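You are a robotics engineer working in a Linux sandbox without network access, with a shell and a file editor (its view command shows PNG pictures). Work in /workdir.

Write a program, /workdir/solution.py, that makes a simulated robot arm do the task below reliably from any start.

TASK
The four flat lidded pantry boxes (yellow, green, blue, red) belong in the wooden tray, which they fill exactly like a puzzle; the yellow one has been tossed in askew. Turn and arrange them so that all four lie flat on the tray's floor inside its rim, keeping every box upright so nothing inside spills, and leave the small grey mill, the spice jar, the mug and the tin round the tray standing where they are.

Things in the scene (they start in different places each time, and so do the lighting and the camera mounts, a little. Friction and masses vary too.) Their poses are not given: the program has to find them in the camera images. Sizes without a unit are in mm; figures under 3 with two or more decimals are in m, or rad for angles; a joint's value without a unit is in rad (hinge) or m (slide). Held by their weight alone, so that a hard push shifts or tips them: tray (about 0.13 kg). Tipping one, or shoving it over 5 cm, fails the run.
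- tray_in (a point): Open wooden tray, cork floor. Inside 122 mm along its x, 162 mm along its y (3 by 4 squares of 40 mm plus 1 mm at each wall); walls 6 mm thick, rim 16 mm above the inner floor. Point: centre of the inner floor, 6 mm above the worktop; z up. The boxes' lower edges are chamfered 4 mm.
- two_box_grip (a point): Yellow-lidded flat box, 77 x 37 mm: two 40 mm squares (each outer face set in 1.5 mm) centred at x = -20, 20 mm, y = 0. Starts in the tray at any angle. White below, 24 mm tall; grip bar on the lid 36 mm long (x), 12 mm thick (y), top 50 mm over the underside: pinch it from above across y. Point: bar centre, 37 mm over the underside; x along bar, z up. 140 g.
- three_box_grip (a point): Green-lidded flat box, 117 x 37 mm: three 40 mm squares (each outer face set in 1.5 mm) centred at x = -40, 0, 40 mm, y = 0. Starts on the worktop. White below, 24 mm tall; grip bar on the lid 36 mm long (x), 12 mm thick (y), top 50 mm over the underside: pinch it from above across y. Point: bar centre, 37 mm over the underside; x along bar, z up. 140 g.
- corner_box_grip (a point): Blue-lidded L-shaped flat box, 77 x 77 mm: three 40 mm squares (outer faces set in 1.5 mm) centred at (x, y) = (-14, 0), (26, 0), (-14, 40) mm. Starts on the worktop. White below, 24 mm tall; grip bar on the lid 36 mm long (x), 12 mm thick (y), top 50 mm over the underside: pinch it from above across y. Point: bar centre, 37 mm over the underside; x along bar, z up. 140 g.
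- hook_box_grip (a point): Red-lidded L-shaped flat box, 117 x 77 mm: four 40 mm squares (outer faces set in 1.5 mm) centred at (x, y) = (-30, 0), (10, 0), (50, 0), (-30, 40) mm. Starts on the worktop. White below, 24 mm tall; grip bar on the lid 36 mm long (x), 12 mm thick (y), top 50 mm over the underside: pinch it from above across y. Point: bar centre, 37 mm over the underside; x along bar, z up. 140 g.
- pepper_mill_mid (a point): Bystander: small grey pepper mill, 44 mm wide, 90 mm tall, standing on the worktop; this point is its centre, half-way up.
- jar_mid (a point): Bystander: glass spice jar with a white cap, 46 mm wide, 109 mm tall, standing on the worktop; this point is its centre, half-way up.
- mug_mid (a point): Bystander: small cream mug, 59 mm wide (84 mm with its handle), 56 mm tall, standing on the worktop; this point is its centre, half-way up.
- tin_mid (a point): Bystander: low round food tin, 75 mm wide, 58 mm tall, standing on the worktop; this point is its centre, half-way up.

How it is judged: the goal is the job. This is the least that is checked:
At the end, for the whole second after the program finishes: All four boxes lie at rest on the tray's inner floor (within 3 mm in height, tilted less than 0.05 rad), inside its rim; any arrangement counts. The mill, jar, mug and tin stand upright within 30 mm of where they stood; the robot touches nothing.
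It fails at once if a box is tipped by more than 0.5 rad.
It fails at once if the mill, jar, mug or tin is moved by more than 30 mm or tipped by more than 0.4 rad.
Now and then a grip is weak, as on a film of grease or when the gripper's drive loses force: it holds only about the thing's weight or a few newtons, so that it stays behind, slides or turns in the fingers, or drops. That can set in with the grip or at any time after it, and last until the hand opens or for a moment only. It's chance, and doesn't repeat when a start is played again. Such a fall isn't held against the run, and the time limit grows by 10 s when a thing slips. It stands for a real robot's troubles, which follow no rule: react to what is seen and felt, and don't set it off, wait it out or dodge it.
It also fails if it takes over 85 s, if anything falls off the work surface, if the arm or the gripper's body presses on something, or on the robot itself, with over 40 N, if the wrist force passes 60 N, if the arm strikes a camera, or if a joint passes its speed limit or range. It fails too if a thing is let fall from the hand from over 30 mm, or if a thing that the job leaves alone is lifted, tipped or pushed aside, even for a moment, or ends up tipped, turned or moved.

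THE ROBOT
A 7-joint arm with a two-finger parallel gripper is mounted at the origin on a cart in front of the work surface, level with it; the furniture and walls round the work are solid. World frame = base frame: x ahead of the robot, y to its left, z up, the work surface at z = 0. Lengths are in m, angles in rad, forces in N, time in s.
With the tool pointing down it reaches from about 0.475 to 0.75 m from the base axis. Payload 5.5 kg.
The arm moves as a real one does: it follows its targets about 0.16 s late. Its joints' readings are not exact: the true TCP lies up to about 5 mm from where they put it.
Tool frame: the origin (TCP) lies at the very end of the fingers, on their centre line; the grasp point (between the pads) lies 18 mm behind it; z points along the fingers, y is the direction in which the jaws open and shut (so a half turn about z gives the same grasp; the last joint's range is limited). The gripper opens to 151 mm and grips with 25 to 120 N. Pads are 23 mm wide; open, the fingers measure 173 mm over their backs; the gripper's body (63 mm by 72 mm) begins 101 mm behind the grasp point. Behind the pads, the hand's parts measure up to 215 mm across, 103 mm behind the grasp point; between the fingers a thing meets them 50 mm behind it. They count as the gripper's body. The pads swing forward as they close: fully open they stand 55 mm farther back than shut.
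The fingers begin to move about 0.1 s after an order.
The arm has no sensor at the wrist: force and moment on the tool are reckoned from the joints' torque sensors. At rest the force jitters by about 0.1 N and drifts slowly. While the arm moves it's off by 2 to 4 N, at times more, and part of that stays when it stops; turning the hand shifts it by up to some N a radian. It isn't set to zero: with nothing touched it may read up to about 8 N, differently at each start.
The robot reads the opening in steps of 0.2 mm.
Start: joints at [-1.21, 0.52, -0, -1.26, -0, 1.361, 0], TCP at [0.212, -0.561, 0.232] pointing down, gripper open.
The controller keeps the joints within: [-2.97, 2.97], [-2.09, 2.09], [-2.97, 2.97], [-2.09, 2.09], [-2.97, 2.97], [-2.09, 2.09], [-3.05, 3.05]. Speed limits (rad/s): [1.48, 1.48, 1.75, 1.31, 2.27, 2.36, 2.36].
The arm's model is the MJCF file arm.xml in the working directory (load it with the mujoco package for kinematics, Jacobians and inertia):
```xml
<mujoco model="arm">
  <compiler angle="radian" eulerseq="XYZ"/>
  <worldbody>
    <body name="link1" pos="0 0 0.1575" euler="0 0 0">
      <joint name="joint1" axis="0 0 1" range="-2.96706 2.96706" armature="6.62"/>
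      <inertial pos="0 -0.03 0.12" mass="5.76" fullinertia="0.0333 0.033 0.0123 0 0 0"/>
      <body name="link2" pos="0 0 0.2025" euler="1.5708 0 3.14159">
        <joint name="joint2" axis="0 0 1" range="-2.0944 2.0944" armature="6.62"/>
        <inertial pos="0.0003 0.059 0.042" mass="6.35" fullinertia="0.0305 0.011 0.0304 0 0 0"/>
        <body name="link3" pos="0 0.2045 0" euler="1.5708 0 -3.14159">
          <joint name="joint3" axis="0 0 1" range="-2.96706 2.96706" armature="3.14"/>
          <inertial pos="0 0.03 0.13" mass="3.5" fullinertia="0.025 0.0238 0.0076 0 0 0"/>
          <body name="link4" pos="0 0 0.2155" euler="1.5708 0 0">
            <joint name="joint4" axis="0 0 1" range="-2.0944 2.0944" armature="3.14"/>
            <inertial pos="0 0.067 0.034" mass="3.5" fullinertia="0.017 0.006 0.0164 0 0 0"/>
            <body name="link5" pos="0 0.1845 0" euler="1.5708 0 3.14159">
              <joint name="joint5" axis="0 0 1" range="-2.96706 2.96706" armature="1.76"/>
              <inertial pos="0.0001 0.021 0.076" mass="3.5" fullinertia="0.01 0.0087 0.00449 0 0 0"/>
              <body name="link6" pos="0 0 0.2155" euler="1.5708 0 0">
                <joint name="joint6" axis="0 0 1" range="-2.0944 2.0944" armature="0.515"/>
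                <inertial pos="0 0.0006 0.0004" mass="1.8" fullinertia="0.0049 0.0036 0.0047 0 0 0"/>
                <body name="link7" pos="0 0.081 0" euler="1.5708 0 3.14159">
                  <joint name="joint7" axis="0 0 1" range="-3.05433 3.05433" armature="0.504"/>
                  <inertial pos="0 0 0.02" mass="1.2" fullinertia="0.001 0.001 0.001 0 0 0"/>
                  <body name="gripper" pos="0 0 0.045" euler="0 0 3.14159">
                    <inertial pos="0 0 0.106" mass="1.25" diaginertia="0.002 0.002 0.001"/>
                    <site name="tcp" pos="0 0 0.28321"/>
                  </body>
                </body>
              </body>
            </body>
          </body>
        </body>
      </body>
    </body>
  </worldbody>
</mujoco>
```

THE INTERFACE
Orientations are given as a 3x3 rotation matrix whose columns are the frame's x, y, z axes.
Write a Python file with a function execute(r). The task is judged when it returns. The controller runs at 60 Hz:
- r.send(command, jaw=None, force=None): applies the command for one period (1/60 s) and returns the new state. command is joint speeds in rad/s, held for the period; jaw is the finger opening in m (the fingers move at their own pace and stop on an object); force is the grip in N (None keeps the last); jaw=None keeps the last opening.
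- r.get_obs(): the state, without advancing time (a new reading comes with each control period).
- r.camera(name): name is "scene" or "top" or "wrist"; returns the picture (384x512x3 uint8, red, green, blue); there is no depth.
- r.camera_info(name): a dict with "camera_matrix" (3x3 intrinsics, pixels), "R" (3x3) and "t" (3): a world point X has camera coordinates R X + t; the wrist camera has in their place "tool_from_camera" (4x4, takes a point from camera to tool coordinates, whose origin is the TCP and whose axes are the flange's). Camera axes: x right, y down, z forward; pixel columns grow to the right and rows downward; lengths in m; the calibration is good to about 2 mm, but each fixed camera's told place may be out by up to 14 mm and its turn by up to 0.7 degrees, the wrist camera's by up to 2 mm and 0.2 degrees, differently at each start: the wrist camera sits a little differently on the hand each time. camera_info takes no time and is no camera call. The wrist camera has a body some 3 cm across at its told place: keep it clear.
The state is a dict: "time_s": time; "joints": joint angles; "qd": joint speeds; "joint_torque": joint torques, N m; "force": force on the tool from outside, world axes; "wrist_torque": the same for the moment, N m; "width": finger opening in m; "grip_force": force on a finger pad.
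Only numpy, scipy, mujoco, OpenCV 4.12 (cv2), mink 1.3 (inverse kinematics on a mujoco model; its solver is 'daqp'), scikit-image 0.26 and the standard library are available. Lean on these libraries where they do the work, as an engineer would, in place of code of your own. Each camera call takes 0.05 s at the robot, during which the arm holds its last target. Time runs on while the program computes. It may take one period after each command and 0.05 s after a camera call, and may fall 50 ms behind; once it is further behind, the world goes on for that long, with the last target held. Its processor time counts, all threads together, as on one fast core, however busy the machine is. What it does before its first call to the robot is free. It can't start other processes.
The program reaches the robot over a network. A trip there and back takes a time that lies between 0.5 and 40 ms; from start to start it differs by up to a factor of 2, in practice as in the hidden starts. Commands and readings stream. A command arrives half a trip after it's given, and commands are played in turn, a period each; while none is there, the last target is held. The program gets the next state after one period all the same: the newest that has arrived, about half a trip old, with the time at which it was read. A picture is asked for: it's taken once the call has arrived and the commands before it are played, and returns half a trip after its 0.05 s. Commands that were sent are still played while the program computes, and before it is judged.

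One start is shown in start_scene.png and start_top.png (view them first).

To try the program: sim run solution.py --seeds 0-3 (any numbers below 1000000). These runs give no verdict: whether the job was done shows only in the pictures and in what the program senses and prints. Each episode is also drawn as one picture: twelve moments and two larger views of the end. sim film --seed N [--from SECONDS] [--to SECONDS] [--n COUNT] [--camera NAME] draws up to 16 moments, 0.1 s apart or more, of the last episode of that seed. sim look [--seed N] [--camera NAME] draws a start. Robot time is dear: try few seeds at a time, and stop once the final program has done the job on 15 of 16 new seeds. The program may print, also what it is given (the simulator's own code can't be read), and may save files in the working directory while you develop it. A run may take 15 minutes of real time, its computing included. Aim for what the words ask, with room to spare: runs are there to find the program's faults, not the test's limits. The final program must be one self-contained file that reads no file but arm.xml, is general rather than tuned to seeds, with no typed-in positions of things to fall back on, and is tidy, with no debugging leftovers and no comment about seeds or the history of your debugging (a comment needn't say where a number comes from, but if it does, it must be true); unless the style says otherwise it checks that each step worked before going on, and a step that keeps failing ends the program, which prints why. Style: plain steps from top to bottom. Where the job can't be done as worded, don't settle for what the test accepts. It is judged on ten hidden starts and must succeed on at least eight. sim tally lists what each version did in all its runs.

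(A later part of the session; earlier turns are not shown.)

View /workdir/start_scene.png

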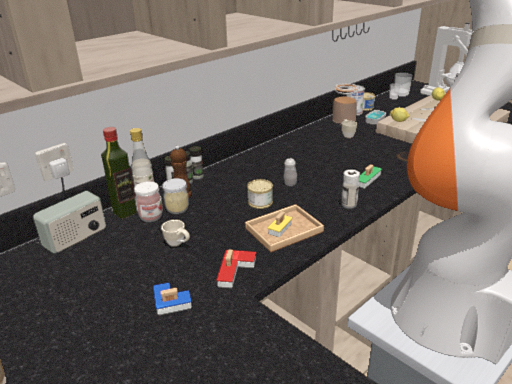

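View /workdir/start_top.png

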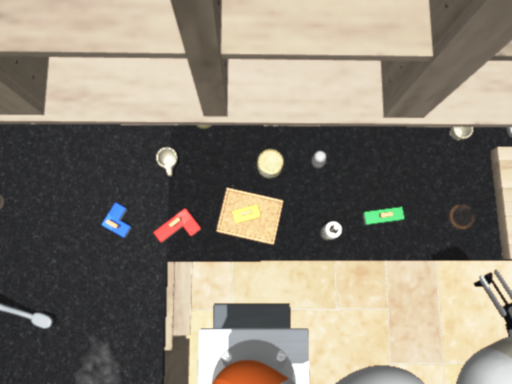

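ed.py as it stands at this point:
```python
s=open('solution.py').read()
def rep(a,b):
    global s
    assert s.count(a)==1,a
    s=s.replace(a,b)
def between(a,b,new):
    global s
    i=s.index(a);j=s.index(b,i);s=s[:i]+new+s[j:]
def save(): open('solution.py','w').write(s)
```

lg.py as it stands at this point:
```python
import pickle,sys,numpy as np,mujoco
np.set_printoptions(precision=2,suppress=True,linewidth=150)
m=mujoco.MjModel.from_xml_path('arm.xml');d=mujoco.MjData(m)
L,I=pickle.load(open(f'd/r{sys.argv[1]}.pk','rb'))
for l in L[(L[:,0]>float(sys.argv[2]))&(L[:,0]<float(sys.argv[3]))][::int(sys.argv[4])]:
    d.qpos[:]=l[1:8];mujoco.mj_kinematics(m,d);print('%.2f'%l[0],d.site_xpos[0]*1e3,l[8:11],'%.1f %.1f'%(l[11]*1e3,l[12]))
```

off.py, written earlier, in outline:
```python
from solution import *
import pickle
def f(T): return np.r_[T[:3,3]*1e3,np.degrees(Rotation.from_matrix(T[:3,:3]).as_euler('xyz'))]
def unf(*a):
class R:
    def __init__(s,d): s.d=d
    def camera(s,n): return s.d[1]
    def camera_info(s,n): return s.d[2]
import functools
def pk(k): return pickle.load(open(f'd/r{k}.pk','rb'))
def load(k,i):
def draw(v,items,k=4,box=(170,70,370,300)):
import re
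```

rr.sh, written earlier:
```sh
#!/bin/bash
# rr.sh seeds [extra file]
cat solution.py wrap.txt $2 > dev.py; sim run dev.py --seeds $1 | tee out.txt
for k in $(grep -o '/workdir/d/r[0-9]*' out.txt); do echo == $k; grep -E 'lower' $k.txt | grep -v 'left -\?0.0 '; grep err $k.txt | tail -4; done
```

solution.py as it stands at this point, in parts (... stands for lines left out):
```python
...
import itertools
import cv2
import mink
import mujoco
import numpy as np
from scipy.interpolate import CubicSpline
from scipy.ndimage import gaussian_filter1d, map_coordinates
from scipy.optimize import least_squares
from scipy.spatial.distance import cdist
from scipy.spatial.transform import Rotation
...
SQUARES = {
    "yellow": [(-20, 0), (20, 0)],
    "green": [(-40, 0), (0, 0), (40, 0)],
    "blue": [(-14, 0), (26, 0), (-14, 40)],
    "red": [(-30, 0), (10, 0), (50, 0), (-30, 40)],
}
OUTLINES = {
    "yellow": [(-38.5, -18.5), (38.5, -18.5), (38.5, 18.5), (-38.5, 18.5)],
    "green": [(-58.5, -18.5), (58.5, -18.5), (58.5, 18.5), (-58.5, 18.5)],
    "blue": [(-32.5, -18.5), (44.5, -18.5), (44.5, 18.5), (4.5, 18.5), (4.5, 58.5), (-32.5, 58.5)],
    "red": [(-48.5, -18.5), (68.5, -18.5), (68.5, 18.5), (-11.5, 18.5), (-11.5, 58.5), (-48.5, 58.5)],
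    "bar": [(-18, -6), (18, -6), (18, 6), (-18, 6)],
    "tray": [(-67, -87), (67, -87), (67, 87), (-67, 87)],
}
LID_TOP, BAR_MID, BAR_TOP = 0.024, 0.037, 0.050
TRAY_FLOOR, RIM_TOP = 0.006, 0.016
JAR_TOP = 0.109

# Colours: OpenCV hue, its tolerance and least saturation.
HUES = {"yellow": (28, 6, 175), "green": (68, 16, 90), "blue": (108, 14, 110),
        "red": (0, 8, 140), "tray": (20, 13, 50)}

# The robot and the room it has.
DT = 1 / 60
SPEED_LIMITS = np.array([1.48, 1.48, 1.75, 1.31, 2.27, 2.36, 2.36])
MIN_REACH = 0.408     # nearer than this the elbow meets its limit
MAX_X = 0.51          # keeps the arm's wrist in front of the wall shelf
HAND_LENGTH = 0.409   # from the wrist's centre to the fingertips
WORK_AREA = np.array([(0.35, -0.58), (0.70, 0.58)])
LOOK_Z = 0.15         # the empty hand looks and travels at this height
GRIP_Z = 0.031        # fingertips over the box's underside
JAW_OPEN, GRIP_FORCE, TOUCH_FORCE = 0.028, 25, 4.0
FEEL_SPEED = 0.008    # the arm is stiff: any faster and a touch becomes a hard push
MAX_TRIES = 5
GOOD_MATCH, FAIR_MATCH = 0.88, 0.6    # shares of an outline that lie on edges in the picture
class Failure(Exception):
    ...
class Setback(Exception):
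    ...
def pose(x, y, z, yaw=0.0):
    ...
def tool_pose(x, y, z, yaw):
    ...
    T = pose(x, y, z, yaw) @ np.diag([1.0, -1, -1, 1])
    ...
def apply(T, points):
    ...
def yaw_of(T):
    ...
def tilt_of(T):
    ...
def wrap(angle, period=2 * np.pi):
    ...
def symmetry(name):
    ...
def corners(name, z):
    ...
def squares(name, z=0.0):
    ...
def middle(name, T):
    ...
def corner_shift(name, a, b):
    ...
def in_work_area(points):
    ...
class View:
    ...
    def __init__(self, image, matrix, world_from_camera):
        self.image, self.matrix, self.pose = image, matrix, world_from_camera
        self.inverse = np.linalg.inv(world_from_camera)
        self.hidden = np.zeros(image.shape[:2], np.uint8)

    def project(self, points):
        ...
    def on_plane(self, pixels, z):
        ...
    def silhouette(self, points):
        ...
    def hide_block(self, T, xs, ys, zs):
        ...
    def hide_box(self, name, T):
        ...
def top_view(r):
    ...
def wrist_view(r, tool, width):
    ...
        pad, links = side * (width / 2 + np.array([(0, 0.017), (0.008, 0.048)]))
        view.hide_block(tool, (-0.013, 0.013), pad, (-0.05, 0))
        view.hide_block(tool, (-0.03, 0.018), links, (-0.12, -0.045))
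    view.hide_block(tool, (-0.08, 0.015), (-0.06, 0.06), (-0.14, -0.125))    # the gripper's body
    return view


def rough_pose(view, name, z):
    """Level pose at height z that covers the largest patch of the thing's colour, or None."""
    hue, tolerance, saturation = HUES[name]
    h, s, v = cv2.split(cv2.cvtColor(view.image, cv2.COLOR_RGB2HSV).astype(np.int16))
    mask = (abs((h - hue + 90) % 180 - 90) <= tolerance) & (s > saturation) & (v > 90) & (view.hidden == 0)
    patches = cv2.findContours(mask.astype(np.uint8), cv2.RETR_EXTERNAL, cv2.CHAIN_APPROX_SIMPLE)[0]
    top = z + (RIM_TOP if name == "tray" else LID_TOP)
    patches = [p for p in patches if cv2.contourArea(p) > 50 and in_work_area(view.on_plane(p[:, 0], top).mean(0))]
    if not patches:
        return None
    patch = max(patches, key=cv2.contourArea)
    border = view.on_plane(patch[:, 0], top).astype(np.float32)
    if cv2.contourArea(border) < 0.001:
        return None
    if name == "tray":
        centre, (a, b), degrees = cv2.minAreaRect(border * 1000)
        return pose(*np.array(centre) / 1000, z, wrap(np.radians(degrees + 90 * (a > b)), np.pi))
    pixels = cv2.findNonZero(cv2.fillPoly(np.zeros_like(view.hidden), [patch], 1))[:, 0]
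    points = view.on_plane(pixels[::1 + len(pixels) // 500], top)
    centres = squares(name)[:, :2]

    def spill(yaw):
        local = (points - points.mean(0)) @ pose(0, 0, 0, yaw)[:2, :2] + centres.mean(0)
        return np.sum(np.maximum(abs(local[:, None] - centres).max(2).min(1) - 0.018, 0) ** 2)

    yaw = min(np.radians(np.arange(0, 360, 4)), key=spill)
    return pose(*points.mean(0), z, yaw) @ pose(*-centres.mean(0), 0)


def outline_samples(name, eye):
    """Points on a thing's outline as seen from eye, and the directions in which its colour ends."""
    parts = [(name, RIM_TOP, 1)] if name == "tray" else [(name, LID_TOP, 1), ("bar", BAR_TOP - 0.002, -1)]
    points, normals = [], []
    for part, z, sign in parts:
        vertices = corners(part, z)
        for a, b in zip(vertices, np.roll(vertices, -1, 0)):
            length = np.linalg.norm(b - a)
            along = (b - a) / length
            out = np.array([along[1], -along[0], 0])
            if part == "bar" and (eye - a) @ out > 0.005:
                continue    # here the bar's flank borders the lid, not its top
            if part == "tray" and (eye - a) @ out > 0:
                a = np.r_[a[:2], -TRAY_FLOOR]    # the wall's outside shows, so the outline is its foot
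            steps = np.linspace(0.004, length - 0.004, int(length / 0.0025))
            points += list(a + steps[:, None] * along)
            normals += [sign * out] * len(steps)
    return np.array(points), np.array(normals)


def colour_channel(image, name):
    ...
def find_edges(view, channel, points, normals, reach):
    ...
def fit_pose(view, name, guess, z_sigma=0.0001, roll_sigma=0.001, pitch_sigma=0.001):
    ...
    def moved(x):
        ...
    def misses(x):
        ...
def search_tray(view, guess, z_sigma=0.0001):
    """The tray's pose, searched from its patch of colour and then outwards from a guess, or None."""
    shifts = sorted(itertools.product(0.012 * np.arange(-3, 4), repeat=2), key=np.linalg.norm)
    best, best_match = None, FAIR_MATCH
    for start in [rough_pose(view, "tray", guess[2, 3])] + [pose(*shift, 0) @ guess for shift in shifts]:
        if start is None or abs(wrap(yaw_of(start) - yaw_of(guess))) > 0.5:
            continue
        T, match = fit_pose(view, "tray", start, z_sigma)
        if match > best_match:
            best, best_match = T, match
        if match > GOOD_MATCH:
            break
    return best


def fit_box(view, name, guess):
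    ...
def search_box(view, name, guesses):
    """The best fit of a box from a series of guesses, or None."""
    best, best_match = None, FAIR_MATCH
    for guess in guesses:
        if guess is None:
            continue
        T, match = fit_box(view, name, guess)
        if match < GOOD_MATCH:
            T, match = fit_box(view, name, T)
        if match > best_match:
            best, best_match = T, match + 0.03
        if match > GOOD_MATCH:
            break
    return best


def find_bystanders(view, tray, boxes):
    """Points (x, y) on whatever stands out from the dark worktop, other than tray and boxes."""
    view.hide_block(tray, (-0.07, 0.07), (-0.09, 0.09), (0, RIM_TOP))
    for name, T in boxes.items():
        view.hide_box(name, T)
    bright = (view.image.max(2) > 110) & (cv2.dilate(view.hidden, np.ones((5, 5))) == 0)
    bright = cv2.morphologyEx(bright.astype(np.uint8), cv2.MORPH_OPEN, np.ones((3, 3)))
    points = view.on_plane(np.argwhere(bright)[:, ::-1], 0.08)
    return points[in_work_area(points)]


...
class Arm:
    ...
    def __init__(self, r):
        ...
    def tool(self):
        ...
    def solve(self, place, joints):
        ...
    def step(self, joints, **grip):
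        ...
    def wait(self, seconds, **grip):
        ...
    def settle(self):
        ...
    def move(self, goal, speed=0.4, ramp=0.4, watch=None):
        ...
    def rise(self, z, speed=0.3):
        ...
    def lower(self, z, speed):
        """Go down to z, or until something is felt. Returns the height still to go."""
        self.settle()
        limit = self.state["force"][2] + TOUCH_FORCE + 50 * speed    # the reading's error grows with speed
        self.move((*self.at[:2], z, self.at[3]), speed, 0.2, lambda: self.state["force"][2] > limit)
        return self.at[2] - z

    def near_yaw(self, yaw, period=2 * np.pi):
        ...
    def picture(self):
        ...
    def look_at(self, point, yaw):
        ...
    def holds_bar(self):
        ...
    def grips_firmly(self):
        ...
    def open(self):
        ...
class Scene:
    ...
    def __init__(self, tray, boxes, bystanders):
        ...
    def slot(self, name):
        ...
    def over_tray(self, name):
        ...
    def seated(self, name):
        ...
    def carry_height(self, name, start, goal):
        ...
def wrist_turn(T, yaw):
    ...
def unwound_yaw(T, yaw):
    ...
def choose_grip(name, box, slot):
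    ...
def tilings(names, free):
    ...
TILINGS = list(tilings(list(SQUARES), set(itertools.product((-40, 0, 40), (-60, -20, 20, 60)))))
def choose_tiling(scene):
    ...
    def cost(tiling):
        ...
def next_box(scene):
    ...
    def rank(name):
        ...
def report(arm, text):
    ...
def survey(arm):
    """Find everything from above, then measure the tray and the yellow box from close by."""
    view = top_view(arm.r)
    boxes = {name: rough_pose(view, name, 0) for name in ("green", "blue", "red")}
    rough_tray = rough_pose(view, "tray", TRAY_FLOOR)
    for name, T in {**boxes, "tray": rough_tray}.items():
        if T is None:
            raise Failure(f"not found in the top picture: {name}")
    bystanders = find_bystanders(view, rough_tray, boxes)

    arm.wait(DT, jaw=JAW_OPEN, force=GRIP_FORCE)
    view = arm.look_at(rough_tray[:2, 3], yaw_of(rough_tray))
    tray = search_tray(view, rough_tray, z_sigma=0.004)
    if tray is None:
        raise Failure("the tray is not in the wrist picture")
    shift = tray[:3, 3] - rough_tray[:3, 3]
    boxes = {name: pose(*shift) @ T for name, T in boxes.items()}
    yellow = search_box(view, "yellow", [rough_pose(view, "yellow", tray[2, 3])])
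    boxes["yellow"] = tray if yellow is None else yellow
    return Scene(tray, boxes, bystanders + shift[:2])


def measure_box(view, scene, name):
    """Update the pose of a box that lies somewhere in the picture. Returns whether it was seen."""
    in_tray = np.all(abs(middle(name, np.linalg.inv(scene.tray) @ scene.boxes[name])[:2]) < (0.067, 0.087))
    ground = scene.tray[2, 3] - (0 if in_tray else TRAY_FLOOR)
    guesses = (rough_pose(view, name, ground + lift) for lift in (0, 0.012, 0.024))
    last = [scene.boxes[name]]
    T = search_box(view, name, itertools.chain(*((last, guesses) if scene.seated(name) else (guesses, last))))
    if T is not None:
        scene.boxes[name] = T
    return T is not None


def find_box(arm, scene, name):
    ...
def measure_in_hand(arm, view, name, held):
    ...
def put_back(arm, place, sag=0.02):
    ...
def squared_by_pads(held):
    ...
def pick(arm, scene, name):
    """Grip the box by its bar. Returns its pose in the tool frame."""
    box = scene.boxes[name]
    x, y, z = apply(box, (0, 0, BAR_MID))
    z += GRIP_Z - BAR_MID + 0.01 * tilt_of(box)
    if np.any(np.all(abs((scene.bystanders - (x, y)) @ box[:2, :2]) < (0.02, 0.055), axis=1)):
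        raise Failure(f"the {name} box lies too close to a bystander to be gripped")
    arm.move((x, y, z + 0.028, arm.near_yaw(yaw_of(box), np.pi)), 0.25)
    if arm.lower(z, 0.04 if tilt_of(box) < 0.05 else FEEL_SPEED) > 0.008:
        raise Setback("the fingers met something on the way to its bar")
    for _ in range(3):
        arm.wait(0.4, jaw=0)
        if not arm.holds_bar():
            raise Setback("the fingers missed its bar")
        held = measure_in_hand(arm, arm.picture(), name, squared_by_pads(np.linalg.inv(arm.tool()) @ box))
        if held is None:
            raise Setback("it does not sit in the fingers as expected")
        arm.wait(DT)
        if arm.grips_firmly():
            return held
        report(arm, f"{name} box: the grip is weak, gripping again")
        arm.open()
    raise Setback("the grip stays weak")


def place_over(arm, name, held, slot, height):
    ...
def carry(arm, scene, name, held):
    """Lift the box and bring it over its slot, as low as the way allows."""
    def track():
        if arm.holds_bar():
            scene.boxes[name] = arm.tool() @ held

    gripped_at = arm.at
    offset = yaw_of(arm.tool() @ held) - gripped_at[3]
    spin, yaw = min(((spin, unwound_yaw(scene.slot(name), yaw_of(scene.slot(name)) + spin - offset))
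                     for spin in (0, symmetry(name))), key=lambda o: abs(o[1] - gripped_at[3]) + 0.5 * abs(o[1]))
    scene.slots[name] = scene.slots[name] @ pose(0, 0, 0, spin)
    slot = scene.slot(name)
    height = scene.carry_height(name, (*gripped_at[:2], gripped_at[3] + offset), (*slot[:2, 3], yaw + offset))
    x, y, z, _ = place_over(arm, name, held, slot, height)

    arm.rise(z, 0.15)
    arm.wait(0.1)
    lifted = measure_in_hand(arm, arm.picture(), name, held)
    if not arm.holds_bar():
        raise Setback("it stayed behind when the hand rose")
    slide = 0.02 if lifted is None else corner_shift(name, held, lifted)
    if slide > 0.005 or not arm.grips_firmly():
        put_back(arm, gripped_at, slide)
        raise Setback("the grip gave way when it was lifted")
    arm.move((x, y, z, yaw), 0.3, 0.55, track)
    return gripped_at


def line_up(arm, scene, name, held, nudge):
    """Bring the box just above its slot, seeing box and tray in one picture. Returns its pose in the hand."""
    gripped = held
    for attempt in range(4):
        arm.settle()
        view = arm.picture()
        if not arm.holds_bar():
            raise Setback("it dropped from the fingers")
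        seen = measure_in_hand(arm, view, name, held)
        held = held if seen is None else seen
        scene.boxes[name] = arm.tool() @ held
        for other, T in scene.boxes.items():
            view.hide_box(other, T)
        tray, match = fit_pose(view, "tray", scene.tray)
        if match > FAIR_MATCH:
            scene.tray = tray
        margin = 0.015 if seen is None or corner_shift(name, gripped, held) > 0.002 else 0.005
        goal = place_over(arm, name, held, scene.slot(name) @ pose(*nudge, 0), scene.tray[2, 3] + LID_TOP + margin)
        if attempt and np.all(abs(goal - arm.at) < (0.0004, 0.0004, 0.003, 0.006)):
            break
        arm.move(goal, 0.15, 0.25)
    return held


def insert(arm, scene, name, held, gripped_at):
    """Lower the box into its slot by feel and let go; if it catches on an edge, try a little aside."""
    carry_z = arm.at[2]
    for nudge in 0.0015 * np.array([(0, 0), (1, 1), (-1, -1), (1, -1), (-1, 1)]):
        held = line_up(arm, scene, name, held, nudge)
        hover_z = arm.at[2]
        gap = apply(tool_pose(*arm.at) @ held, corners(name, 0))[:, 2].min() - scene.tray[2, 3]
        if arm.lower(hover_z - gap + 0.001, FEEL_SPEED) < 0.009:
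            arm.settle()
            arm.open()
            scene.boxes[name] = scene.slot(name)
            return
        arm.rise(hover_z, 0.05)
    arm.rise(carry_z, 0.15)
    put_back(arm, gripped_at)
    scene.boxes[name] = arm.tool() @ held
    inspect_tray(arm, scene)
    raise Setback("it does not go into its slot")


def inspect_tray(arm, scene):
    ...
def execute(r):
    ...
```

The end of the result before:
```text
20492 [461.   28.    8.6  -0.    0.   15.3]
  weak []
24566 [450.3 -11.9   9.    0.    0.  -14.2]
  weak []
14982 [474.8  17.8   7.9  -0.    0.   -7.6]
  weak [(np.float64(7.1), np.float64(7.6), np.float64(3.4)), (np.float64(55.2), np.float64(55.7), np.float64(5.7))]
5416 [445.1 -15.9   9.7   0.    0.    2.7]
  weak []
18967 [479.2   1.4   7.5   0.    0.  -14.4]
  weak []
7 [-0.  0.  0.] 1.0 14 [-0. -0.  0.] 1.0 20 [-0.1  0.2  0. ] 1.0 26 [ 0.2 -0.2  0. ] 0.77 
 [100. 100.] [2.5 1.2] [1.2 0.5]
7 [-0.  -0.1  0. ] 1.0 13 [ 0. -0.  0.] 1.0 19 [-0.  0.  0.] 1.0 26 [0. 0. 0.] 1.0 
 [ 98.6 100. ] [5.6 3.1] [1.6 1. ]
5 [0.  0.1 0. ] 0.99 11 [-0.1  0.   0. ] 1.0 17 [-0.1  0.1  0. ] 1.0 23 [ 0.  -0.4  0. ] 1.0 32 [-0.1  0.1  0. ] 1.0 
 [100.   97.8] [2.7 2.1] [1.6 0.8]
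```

```bash
cd /workdir; python3 - <<'E'
from ed import *
rep("self.hidden = np.zeros(image.shape[:2], np.uint8)","self.hidden = np.ones(image.shape[:2], np.uint8)\n        self.hidden[5:-5, 5:-5] = 0")
save()
E
time ./rr.sh 3-8
```

```text
seed 3: ran (61.43 s, 1.48 s of it while the program computed)
  peaks (forces smoothed over 0.04 s; joint_speed as a share of its limit): {'wrist_N': 19.59, 'joint_speed': 0.74}
  printed:
    59.9 s: all four boxes lie flat in the tray
    /workdir/d/r5416
seed 4: ran (75.44 s, 1.62 s of it while the program computed)
  peaks (forces smoothed over 0.04 s; joint_speed as a share of its limit): {'wrist_N': 16.7, 'joint_speed': 0.74}
  printed:
    55.6 s: blue box: it dropped from the fingers
    73.9 s: all four boxes lie flat in the tray
    /workdir/d/r18967
seed 5: ran (63.83 s, 1.39 s of it while the program computed)
  peaks (forces smoothed over 0.04 s; joint_speed as a share of its limit): {'wrist_N': 17.79, 'joint_speed': 0.73}
  printed:
    62.3 s: all four boxes lie flat in the tray
    /workdir/d/r14982
seed 6: ran (4.28 s, 0.79 s of it while the program computed)
  peaks (forces smoothed over 0.04 s; joint_speed as a share of its limit): {'wrist_N': 3.15, 'joint_speed': 0.52}
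  printed:
    2.2 s: stopped, the tray is not in the wrist picture
    /workdir/d/r21336
seed 7: ran (64.34 s, 1.31 s of it while the program computed)
  peaks (forces smoothed over 0.04 s; joint_speed as a share of its limit): {'wrist_N': 19.1, 'joint_speed': 0.73}
  printed:
    62.8 s: all four boxes lie flat in the tray
    /workdir/d/r12786
seed 8: ran (63.26 s, 1.52 s of it while the program computed)
  peaks (forces smoothed over 0.04 s; joint_speed as a share of its limit): {'wrist_N': 19.58, 'joint_speed': 0.73}
  printed:
    61.7 s: all four boxes lie flat in the tray
    /workdir/d/r6107
seed 3 drawn, picture: /workdir/pics/film_17_3.png
seed 4 drawn, picture: /workdir/pics/film_17_4.png
seed 5 drawn, picture: /workdir/pics/film_17_5.png
seed 6 drawn, picture: /workdir/pics/film_17_6.png
seed 7 drawn, picture: /workdir/pics/film_17_7.png
seed 8 drawn, picture: /workdir/pics/film_17_8.png
6 run
== /workdir/d/r5416
59.90    err green [ 0.6 -0.2 -0.4  0.   0.  -0.2] True
59.90    err blue [ 0.5 -0.1 -0.8 -0.   0.1 -0.2] True
59.90    err red [-0.2  0.4 -0.3  0.  -0.   0.1] True
59.90    err yellow [ 0.1 -0.2 -0.6 -0.1  0.  -0.1] True
== /workdir/d/r18967
73.92    err green [-1.1  0.4 -0.7  0.  -0.  -0. ] True
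73.92    err blue [-1.1  0.1 -0.3  0.  -0.   0.3] True
73.92    err red [ 1.3 -0.2 -1.1 -0.   0.  -0.3] True
73.92    err yellow [-0.1  0.2 -0.2 -0.   0.   0.2] True
== /workdir/d/r14982
62.31    err green [ 0.9 -0.2 -0.4 -0.   0.  -0.1] True
62.31    err blue [-0.4 -0.8 -0.4  0.  -0.   0.5] True
62.31    err red [ 1.1 -0.4 -0.9 -0.   0.  -0.7] True
62.31    err yellow [-1.  -0.1 -0.2  0.  -0.   0. ] True
== /workdir/d/r21336
== /workdir/d/r12786
25.55 lower [0.4249 0.0095 0.0627 1.4031] left 21.0 F [3.  1.8 5.2]
62.83    err green [ 1.1  1.5  0.2 -0.1  0.   0. ] True
62.83    err blue [-1.1 -0.2 -0.4 -0.  -0.   0.3] True
62.83    err red [ 0.5 -0.2 -0.4 -0.   0.  -0.5] True
62.83    err yellow [-0.9 -0.1 -0.5  0.  -0.   0.2] True
== /workdir/d/r6107
42.81 lower [ 0.4547 -0.0318  0.0486  0.1726] left 6.9 F [ 4.2  3.1 13.7]
61.73    err green [-0.2 -0.  -0.3  0.   0.  -0.2] True
61.73    err blue [ 0.6  0.6 -0.9  0.   0.   0.2] True
61.73    err red [ 0.5 -0.5 -0.6 -0.   0.   0.1] True
61.73    err yellow [ 0.1  0.2 -0.   0.1  0.   0.1] True

real	2m10.670s
user	0m0.067s
sys	0m0.028s
```

```bash
cd /workdir; awk '$1>52 && $1<63' d/r18967.txt | grep -v '(0.01, 0.1)'; python3 lg.py 18967 53 55.5 8; echo; python3 lg.py 12786 24.3 25.7 4; echo;  awk '$1>34 && $1<46' d/r6107.txt; python3 lg.py 6107 39.3 43.3 8; python3 -c "
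from off import *
v=load(21336,0);print(f(rough_pose(v,'tray',.006)));print(cv2.cvtColor(v.image,cv2.COLOR_RGB2HSV)[185:265:3,262].T)
o=[np.hstack([load(k,i).image[...,::-1] for k,i in x]) for x in ([(21336,0),(21336,1),(18967,-8),(18967,-7)],[(k,-1) for k in (5416,18967,12786,6107)])]
cv2.imwrite('m.png',np.vstack(o))"
```

View /workdir/m.png

```text
53.12   fit 23 blue () [471.4 409.6 131.4   0.    0.4 -47.6] 0.96
53.12 held blue [  1.3  -0.4 -31.7  -0.    0.4  -0.8] 0.01035 25
58.07   fit 25 blue (0.0005,) [439.  397.4   1.9   0.    0.  -86.2] 0.99
58.07   fit 25 blue (0.015, 0.15, 0.15) [440.  398.    5.3   1.1   1.4 -86.3] 1.0
59.39   fit 26 blue (0.0005,) [439.5 398.1   1.7   0.    0.  -86.1] 0.99
59.39   fit 26 blue (0.015, 0.15, 0.15) [440.1 398.2   2.9   1.3   0.5 -86.1] 1.0
61.62 lower [ 0.4395  0.3981  0.0327 -1.5027] left 0.0 F [2.5 3.6 2.7]
62.02   fit 27 blue () [438.8 397.8   1.7   0.    0.  -86.4] 1.0
62.02 held blue [  0.3  -0.8 -31.4  -0.   -0.   -0.3] 0.010575 26
53.02 [470.83 410.82 157.58] [-3.03 -1.53 -0.66] 10.3 24.9
53.27 [470.65 410.67 165.47] [-2.09 -0.01 -2.72] 10.3 24.9
53.40 [470.62 410.56 165.85] [-1.48 -0.43 -2.04] 10.3 24.9
53.53 [470.62 407.91 165.87] [-1.96  1.22 -0.96] 9.9 24.8
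53.67 [471.21 395.13 165.95] [-3.22  1.31 -1.43] 0.5 0.0
53.80 [472.58 367.8  166.07] [-2.67  0.81 -0.48] 0.0 0.0
53.93 [474.27 331.46 166.18] [-1.38 -0.03 -1.26] -0.0 0.0
54.07 [475.85 292.46 166.21] [-1.26 -0.82 -0.08] 0.0 0.0
54.20 [477.34 252.9  166.19] [-1.86 -1.04 -1.7 ] 0.0 0.0
54.33 [478.79 213.24 166.17] [-0.7  -0.42 -0.77] 0.0 0.0
54.47 [480.24 173.58 166.13] [-1.64 -0.78 -0.4 ] 0.0 0.0
54.60 [481.69 133.93 166.11] [-1.32  0.08 -0.85] 0.0 0.0
54.73 [483.13  94.29 166.08] [-1.86 -1.01 -1.69] 0.0 0.0
54.87 [484.59  54.83 166.08] [-2.32 -0.54 -0.66] 0.0 0.0
55.00 [485.76  18.62 166.06] [-1.33 -2.14 -1.68] 0.0 0.0
55.13 [486.32  -6.4  166.05] [-0.65 -1.32 -0.38] 0.0 0.0
55.27 [486.48 -17.23 166.03] [-0.35 -1.63 -0.55] 0.0 0.0
55.40 [486.51 -20.06 166.03] [-1.48 -1.31 -2.05] 0.0 0.0

24.32 [424.84   9.45  69.64] [-3.01 -2.6  -2.11] 10.3 24.8
24.38 [424.85   9.46  69.56] [-2.92 -2.93 -2.69] 10.3 24.8
24.45 [424.85   9.46  69.32] [-3.39 -3.18 -2.48] 10.3 24.8
24.52 [424.85   9.45  68.95] [-2.89 -4.   -2.44] 10.3 24.8
24.58 [424.85   9.45  68.49] [-3.42 -3.1  -2.42] 10.3 24.8
24.65 [424.85   9.45  67.99] [-3.58 -2.83 -1.12] 10.3 24.8
24.72 [424.84   9.45  67.47] [-3.26 -3.75 -0.83] 10.3 24.8
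24.78 [424.85   9.45  66.95] [-2.84 -3.48 -0.37] 10.3 24.8
24.85 [424.84   9.46  66.42] [-2.26 -3.6  -0.5 ] 10.3 24.8
24.92 [424.84   9.45  65.89] [-0.95 -3.39  0.01] 10.3 24.8
24.98 [424.84   9.45  65.36] [-1.4  -3.67  0.59] 10.3 24.8
25.05 [424.84   9.45  64.83] [-2.53 -4.1  -0.21] 10.3 24.8
25.12 [424.84   9.45  64.3 ] [-2.47 -3.55  0.68] 10.3 24.8
25.18 [424.84   9.45  63.77] [-2.19 -3.15 -0.1 ] 10.3 24.8
25.25 [424.85   9.46  63.24] [-2.35 -2.79  0.36] 10.3 24.8
25.32 [424.85   9.45  62.71] [-2.15 -2.63  0.95] 10.3 24.8
25.38 [424.84   9.45  62.18] [-1.77 -2.79  1.02] 10.3 24.8
25.45 [424.85   9.45  61.65] [-1.97 -2.84  1.84] 10.3 24.8
25.52 [424.84   9.46  61.12] [-2.74 -2.64  2.27] 10.3 24.8
25.58 [424.77   9.45  60.82] [-2.86 -3.14  1.72] 10.3 24.8
25.65 [424.79   9.45  61.42] [-2.68 -3.71  0.52] 10.3 24.8

34.65 lower [0.457  0.3913 0.0346 0.9186] left 0.0 F [2.4 3.5 3.9]
35.05   fit 15 red () [457.5 391.7   3.6  -0.   -0.   52.4] 0.94
35.05   fit 15 red (0.01, 0.1) [457.9 392.3   5.7  -0.   -0.9  52.4] 0.99
35.05   fit 15 red (0.01, 0.1) [457.9 392.4   5.7  -0.   -0.9  52.5] 0.99
35.05 held red [  0.4  -0.1 -31.4  -0.    0.   -0.2] 0.01035 26
36.07   fit 16 red () [457.6 391.7  71.1  -0.   -0.   52.4] 0.94
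36.07   fit 16 red (0.01, 0.1) [458.1 392.5  72.9  -0.   -1.3  52.5] 0.99
36.07   fit 16 red (0.01, 0.1) [458.1 392.4  72.9  -0.   -1.3  52.5] 0.99
36.07 held red [  0.5  -0.2 -31.4  -0.   -0.   -0.2] 0.01035 25
38.50   fit 17 red () [454.2 -31.9  74.2  -0.    0.    9.8] 0.99
38.50   fit 17 red (0.01, 0.1) [453.9 -31.9  73.6  -0.    0.5   9.8] 0.99
38.50   fit 17 red (0.01, 0.1) [453.9 -32.   73.5  -0.    0.5   9.8] 0.99
38.50 held red [  0.1  -0.4 -31.4  -0.    0.   -0.2] 0.01035 25
38.50   fit 17 tray () [454.7  28.7   9.3   0.    0.    9.7] 1.0
39.52   fit 18 red () [454.9 -31.9  38.3   0.    0.    9.7] 0.99
39.52   fit 18 red (0.01, 0.1) [454.4 -32.   37.7   0.    1.1   9.7] 0.99
39.52   fit 18 red (0.01, 0.1) [454.4 -32.   37.6   0.    1.1   9.7] 0.99
39.52 held red [  0.3  -0.2 -31.4  -0.    0.   -0.2] 0.01035 25
39.52   fit 18 tray () [454.9  28.6   9.3   0.    0.    9.7] 1.0
42.81 lower [ 0.4547 -0.0318  0.0486  0.1726] left 6.9 F [ 4.2  3.1 13.7]
45.11   fit 19 tray (0.0001,) [454.3  29.1   9.3  -0.    0.    9.7] 1.0
45.11   fit 19 blue (0.0005,) [ 436.7   46.1    8.7   -0.     0.  -170.4] 1.0
45.11   fit 19 blue (0.015, 0.15, 0.15) [ 436.9   46.3    7.9   -0.4    1.  -170.4] 1.0
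45.11   fit 19 red (0.0005,) [455.4 -31.8   8.9  -0.   -0.   10. ] 1.0
45.11   fit 19 red (0.015, 0.15, 0.15) [455.7 -31.6   7.2   0.9  -1.5  10.1] 1.0
45.11   fit 19 yellow (0.0005,) [ 424.4   85.     9.2    0.     0.  -170.3] 1.0
45.11   fit 19 yellow (0.015, 0.15, 0.15) [ 424.4   85.1    8.6    0.1    0.4 -170.4] 1.0
45.11 tray [454.3  29.1   9.3  -0.    0.    9.7]
45.11    err blue [ 0.5  0.3 -0.6 -0.   0.  -0.1] True
45.11    err red [ 0.8 -0.2 -0.3  0.  -0.   0.2] True
45.11    err yellow [ 0.  -0.1 -0.1  0.   0.  -0. ] True
39.31 [454.54 -31.74  71.  ] [ 4.52  0.42 -0.56] 10.3 24.8
39.44 [454.63 -31.75  69.93] [4.33 0.72 0.02] 10.3 24.8
39.73 [454.66 -31.75  69.65] [ 3.69  0.61 -0.1 ] 10.3 24.8
39.86 [454.67 -31.76  69.6 ] [ 3.63  0.86 -0.12] 10.3 24.8
39.99 [454.68 -31.76  69.09] [4.41 0.31 0.07] 10.3 24.8
40.12 [454.67 -31.75  68.17] [ 5.11 -0.07  0.16] 10.3 24.8
40.26 [454.67 -31.75  67.14] [4.98 0.   0.54] 10.3 24.8
40.39 [454.67 -31.75  66.08] [ 4.56 -0.15  0.1 ] 10.3 24.8
40.52 [454.67 -31.76  65.01] [4.95 1.03 0.42] 10.3 24.8
40.66 [454.67 -31.75  63.94] [4.57 0.59 0.51] 10.3 24.8
40.79 [454.67 -31.76  62.88] [ 4.89  0.58 -0.85] 10.3 24.8
40.92 [454.67 -31.75  61.81] [5.16 0.38 0.81] 10.3 24.8
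41.06 [454.67 -31.75  60.75] [4.25 1.   0.57] 10.3 24.8
41.19 [454.67 -31.75  59.68] [3.73 1.13 0.94] 10.3 24.8
41.33 [454.67 -31.75  58.62] [ 4.4   0.6  -0.58] 10.3 24.8
41.46 [454.67 -31.75  57.55] [ 4.07  0.14 -1.02] 10.3 24.8
41.59 [454.67 -31.75  56.48] [ 3.88  0.71 -1.33] 10.3 24.8
41.73 [454.67 -31.75  55.42] [ 3.32  1.11 -0.73] 10.3 24.8
41.86 [454.67 -31.76  54.35] [ 4.13  1.39 -0.6 ] 10.3 24.8
41.99 [454.66 -31.75  53.28] [3.96 0.51 0.33] 10.3 24.8
42.12 [454.67 -31.75  52.22] [3.92 0.26 0.58] 10.3 24.8
42.26 [454.67 -31.75  51.15] [ 4.15 -0.7   0.04] 9.7 28.9
42.39 [454.67 -31.75  50.09] [ 3.42 -0.54 -0.07] 9.7 28.9
42.52 [454.67 -31.75  49.02] [ 4.89 -0.68  0.22] 9.7 28.9
42.66 [454.67 -31.75  47.96] [ 5.12 -0.27  0.33] 9.7 29.0
42.79 [455.03 -31.76  47.07] [ 7.22  1.78 10.38] 9.7 30.2
42.92 [454.76 -31.75  47.5 ] [4.57 1.54 1.5 ] 9.7 29.2
43.06 [454.68 -31.75  48.25] [ 5.02  0.54 -0.06] 9.7 28.9
43.19 [454.67 -31.75  48.47] [5.16 0.31 0.41] 9.7 28.9
[ 653.9 -268.9    6.     0.     0.    46.2]
[[ 14  13  14  19  21  23  30  30  28  28  29  30  29  20  23  21  23  23  17  15  14  14  13  15  19  20  21]
 [ 83  78  73  89 102 106 106  98  40  49 122 103 122 108  88 104  90  84  99  91  89  82  73  77  75  68  65]
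 [ 77  82  87 239 248 251 255 254 255 254 253 255 252 245 253 248 253 253 201  92  92  90  94  93 230 235 236]]
```

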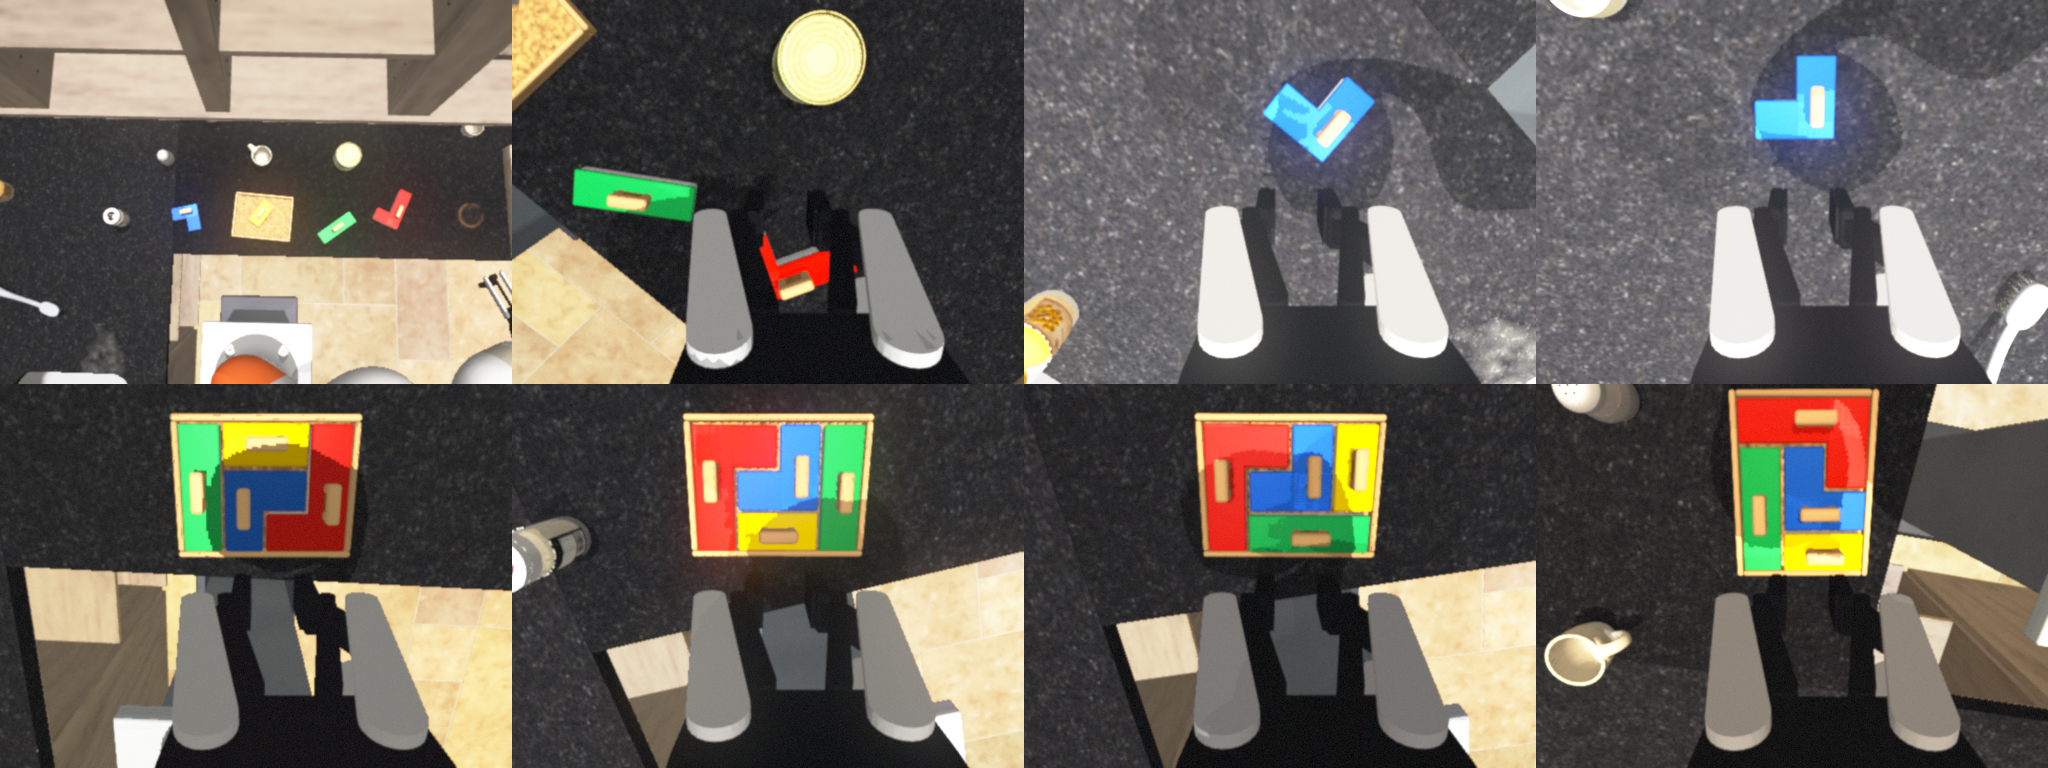

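```bash
cd /workdir; python3 - <<'E'
from ed import *
rep('"green": (68, 16, 90), "blue": (108, 14, 110)','"green": (67, 15, 90), "blue": (105, 18, 110)')
rep('"tray": (20, 13, 50)}\n','"tray": (20, 13, 40)}\nBRIGHTNESS_CUTS = (130, 80, 190)    # tried in turn: for plain light, shadow and glare\n')
rep("def rough_pose(view, name, z):\n    \"\"\"Level pose at height z that covers the largest patch of the thing's colour, or None.\"\"\"",
    "def patch_pose(view, name, z, cut):\n    \"\"\"Level pose at height z on the largest patch of the thing's colour; None if its size is wrong.\"\"\"")
rep("(v > 90)","(v > cut)")
rep('''    if cv2.contourArea(border) < 0.001:
''','''    if not 0.45 < cv2.contourArea(border * 1000) / cv2.contourArea(np.float32(OUTLINES[name])) < 1.5:
''')
rep("def outline_samples",'''def rough_poses(view, name, heights):
    for z, cut in itertools.product(heights, BRIGHTNESS_CUTS):
        if (T := patch_pose(view, name, z, cut)) is not None:
            yield T


def rough_pose(view, name, z):
    return next(rough_poses(view, name, [z]), None)


def outline_samples''')
rep('''[rough_pose(view, "tray", guess[2, 3])] + [pose(*shift, 0) @ guess for shift in shifts]:
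        if start is None or abs''','''itertools.chain(rough_poses(view, "tray", [guess[2, 3]]), (pose(*s, 0) @ guess for s in shifts)):
        if abs''')
rep('''        if guess is None:
            continue
''','')
rep('[rough_pose(view, "yellow", tray[2, 3])]','rough_poses(view, "yellow", [tray[2, 3]])')
rep("(rough_pose(view, name, ground + lift) for lift in (0, 0.012, 0.024))","rough_poses(view, name, ground + np.array([0, 0.012, 0.026]))    # it may have fallen on others")
rep("view.image.max(2) > 110","view.image.max(2) > 135")
between('''        limit = self.state["force"]''',"        return self.at[2] - z",'''        forces = [self.state["force"][2]]

        def touched():
            """The reading wanders while the arm moves, so a slow rise counts for less than a quick one."""
            forces.append(self.state["force"][2])
            return max(forces[-1] - np.mean(forces[-20:]), (forces[-1] - forces[0]) / 2) > TOUCH_FORCE + 40 * speed

        self.move((*self.at[:2], z, self.at[3]), speed, 0.2, touched)
''')
between("    carry_z = arm.at[2]\n","    arm.rise(carry_z",'''    def gap():
        return apply(tool_pose(*arm.at) @ held, corners(name, 0))[:, 2].min() - scene.tray[2, 3]

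    carry_z = arm.at[2]
    for nudge in 0.0015 * np.array([(0, 0), (1, 1), (-1, -1), (1, -1), (-1, 1)]):
        held = line_up(arm, scene, name, held, nudge)
        hover_z = arm.at[2]
        stopped_short = arm.lower(hover_z - gap() + 0.001, FEEL_SPEED) > 0.005
        arm.settle()
        if stopped_short:    # caught on an edge, or the box has slid down and is on the floor already
            held, _ = follow_in_hand(arm, arm.picture(), scene, name, held)
        if gap() < 0.009:
            arm.open()
            scene.boxes[name] = scene.slot(name)
            return
        report(arm, f"{name} box: caught {1000 * gap():.0f} mm above the floor")
        arm.rise(hover_z, 0.05)
''')
rep('''        if not arm.holds_bar():
            raise Setback("it dropped from the fingers")
        seen = measure_in_hand(arm, view, name, held)
        held = held if seen is None else seen
        scene.boxes[name] = arm.tool() @ held
''','''        held, seen = follow_in_hand(arm, view, scene, name, held)
''')
rep("0.015 if seen is None or corner_shift(name, gripped, held) > 0.002 else 0.005","0.005 if seen and corner_shift(name, gripped, held) < 0.002 else 0.018")
rep("def line_up",'''def follow_in_hand(arm, view, scene, name, held):
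    """Check on the carried box. Returns its pose in the hand, and whether the picture bore it out."""
    if not arm.holds_bar():
        raise Setback("it dropped from the fingers")
    seen = measure_in_hand(arm, view, name, held)
    held = held if seen is None else seen
    scene.boxes[name] = arm.tool() @ held
    return held, seen is not None


def line_up''')
save()
E
cat > e3.py <<'E'
from off import *
import glob
for fn in sorted(glob.glob('d/r*.txt')):
    k=int(fn[3:-4]);v=load(k,0);B={n:rough_pose(v,n,0) for n in('green','blue','red')};T=rough_pose(v,'tray',.006)
    print(k,f(T)[[0,1,5]],[round(b[0,3]*1e3) for b in B.values()],len(find_bystanders(v,T,B)),end='  ');h=None
    for l in open(fn):
        m=re.search(r'(held|err) (\w+) \[(.*?)\]',l)
        if not m: continue
        x=np.array(m[3].split(),float)
        if m[1]=='held': h=(m[2],np.cos(np.radians(x[5])))
        elif h and m[2]==h[0]: print(m[2][0],x[:2]*h[1]*np.cos(np.radians(x[5])),end=' ');h=None
    print()
E
python3 e3.py
cat > inj.txt <<'E'
# fault injection: let go during the carry, close to the slot
_carry=carry; _done=[]
def carry(arm,scene,name,held):
    rng=np.random.default_rng(int(abs(scene.tray[1,3])*1e3)+len(_done))
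    n=sum(scene.seated(b) for b in scene.boxes)
    if n not in _WHICH or n in _done: return _carry(arm,scene,name,held)
    _done.append(n); d=rng.uniform(0.012,0.07); st=arm.step; c=[0]
    def step(j,**g):
        if c[0]==0 and np.linalg.norm(arm.at[:2]-scene.slot(name)[:2,3])<d: c[0]=1; g=dict(jaw=0.018); print('inject',name,round(d,3),round(arm.state['time_s'],1))
        elif c[0]:
            c[0]+=1
            if c[0]==13: g=dict(jaw=0); arm.step=st
        st(j,**g)
    arm.step=step
    return _carry(arm,scene,name,held)
_WHICH=(2,)
E
./rr.sh 6-8 inj.txt
```

```text
12786 [468.2  23.3  -9.1] [480, 461, 494] 1431  y [-0.7 -0.1] g [0.9 1.7] r [-0.4  0.2] b [-1.1 -0.2] 
14982 [470.5  17.9  -7.9] [473, 450, 433] 1338  y [-1.1 -0.2] r [-1.   0.3] b [1.  1.1] g [-0.9  0.2] 
18967 [466.3   5.3 -15. ] [471, 464, 474] 1379  y [0.1 0.3] r [-1.5  0. ] g [-1.1  0.5] b [-1.1  0.1] 
20492 [450.3  44.2  15.4] [454, 428, 479] 1348  y [-0.2  0.2] b [ 1.2 -0.4] g [-1.2 -0.1] r [-0.  -0.2] 
21336 [460.9 -14.6  -3.9] [434, 469, 485] 1336  
24566 [461.7  -8.4 -14.2] [483, 499, 476] 1712  y [-0.1  0. ] b [ 0.2 -0.2] r [-0.4 -0.3] g [-0.5 -0.1] 
5416 [443.9 -27.4   3. ] [474, 448, 470] 1301  y [-0.2 -0. ] b [-0.5  0. ] g [-0.6  0.2] r [-0.2  0.4] 
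6107 [453.2  22.4   9.7] [498, 437, 458] 1374  y [-0.   0.1] b [-0.4 -0.3] r [ 0.8 -0.2] g [-0.2 -0. ] 
seed 6: ran (85.33 s, 7.33 s of it while the program computed)
  peaks (forces smoothed over 0.04 s; joint_speed as a share of its limit): {'wrist_N': 17.3, 'joint_speed': 0.74}
  printed:
    inject blue 0.062 35.5
    36.3 s: blue box: it dropped from the fingers
    47.3 s: blue box: the fingers missed its bar
    59.8 s: blue box: it does not sit in the fingers as expected
    84.0 s: stopped, dev cap
    /workdir/d/r21336
seed 7: ran (72.43 s, 2.23 s of it while the program computed)
  peaks (forces smoothed over 0.04 s; joint_speed as a share of its limit): {'wrist_N': 19.1, 'joint_speed': 0.73}
  printed:
    inject red 0.033 36.5
    37.2 s: red box: it dropped from the fingers
    70.9 s: all four boxes lie flat in the tray
    /workdir/d/r12786
seed 8: ran (71.2 s, 1.6 s of it while the program computed)
  peaks (forces smoothed over 0.04 s; joint_speed as a share of its limit): {'wrist_N': 22.01, 'joint_speed': 0.73}
  printed:
    inject red 0.015 37.7
    38.3 s: red box: it dropped from the fingers
    69.7 s: all four boxes lie flat in the tray
    /workdir/d/r6107
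seed 6 drawn, picture: /workdir/pics/film_20_6.png
seed 7 drawn, picture: /workdir/pics/film_20_7.png
seed 8 drawn, picture: /workdir/pics/film_20_8.png
3 run
== /workdir/d/r21336
59.38 lower [ 0.5127 -0.0008  0.0648 -1.5064] left 7.3 F [ 3.4  2.4 16. ]
61.73    err yellow [ 1.7 -2.9 -1.1 -0.   0.   1.9] True
76.00    err green [   1.    -0.7   -0.1    0.    -0.  -178.5] True
76.00    err blue [ 0.1 -0.1 -0.4 -0.  -0.   0.4] True
76.00    err yellow [ 1.5 -3.  -0.1 -0.   0.   1.9] True
== /workdir/d/r12786
70.92    err green [ 0.3  0.3 -0.  -0.1  0.   1.8] True
70.92    err blue [-0.6 -0.3 -0.4 -0.  -0.   0.5] True
70.92    err red [ 0.7 -0.9 -0.5  0.   0.  -0.4] True
70.92    err yellow [-1.  -0.2 -0.5 -0.  -0.1  0.4] True
== /workdir/d/r6107
69.68    err green [-0.2 -0.1 -0.3  0.  -0.  -0.3] True
69.68    err blue [ 0.2  0.7 -0.5  0.  -0.   0.1] True
69.68    err red [-1.5 -1.  -1.2 -0.1 -0.   0.4] True
69.68    err yellow [ 0.2 -1.4 -0.1  0.   0.   0.4] True
```

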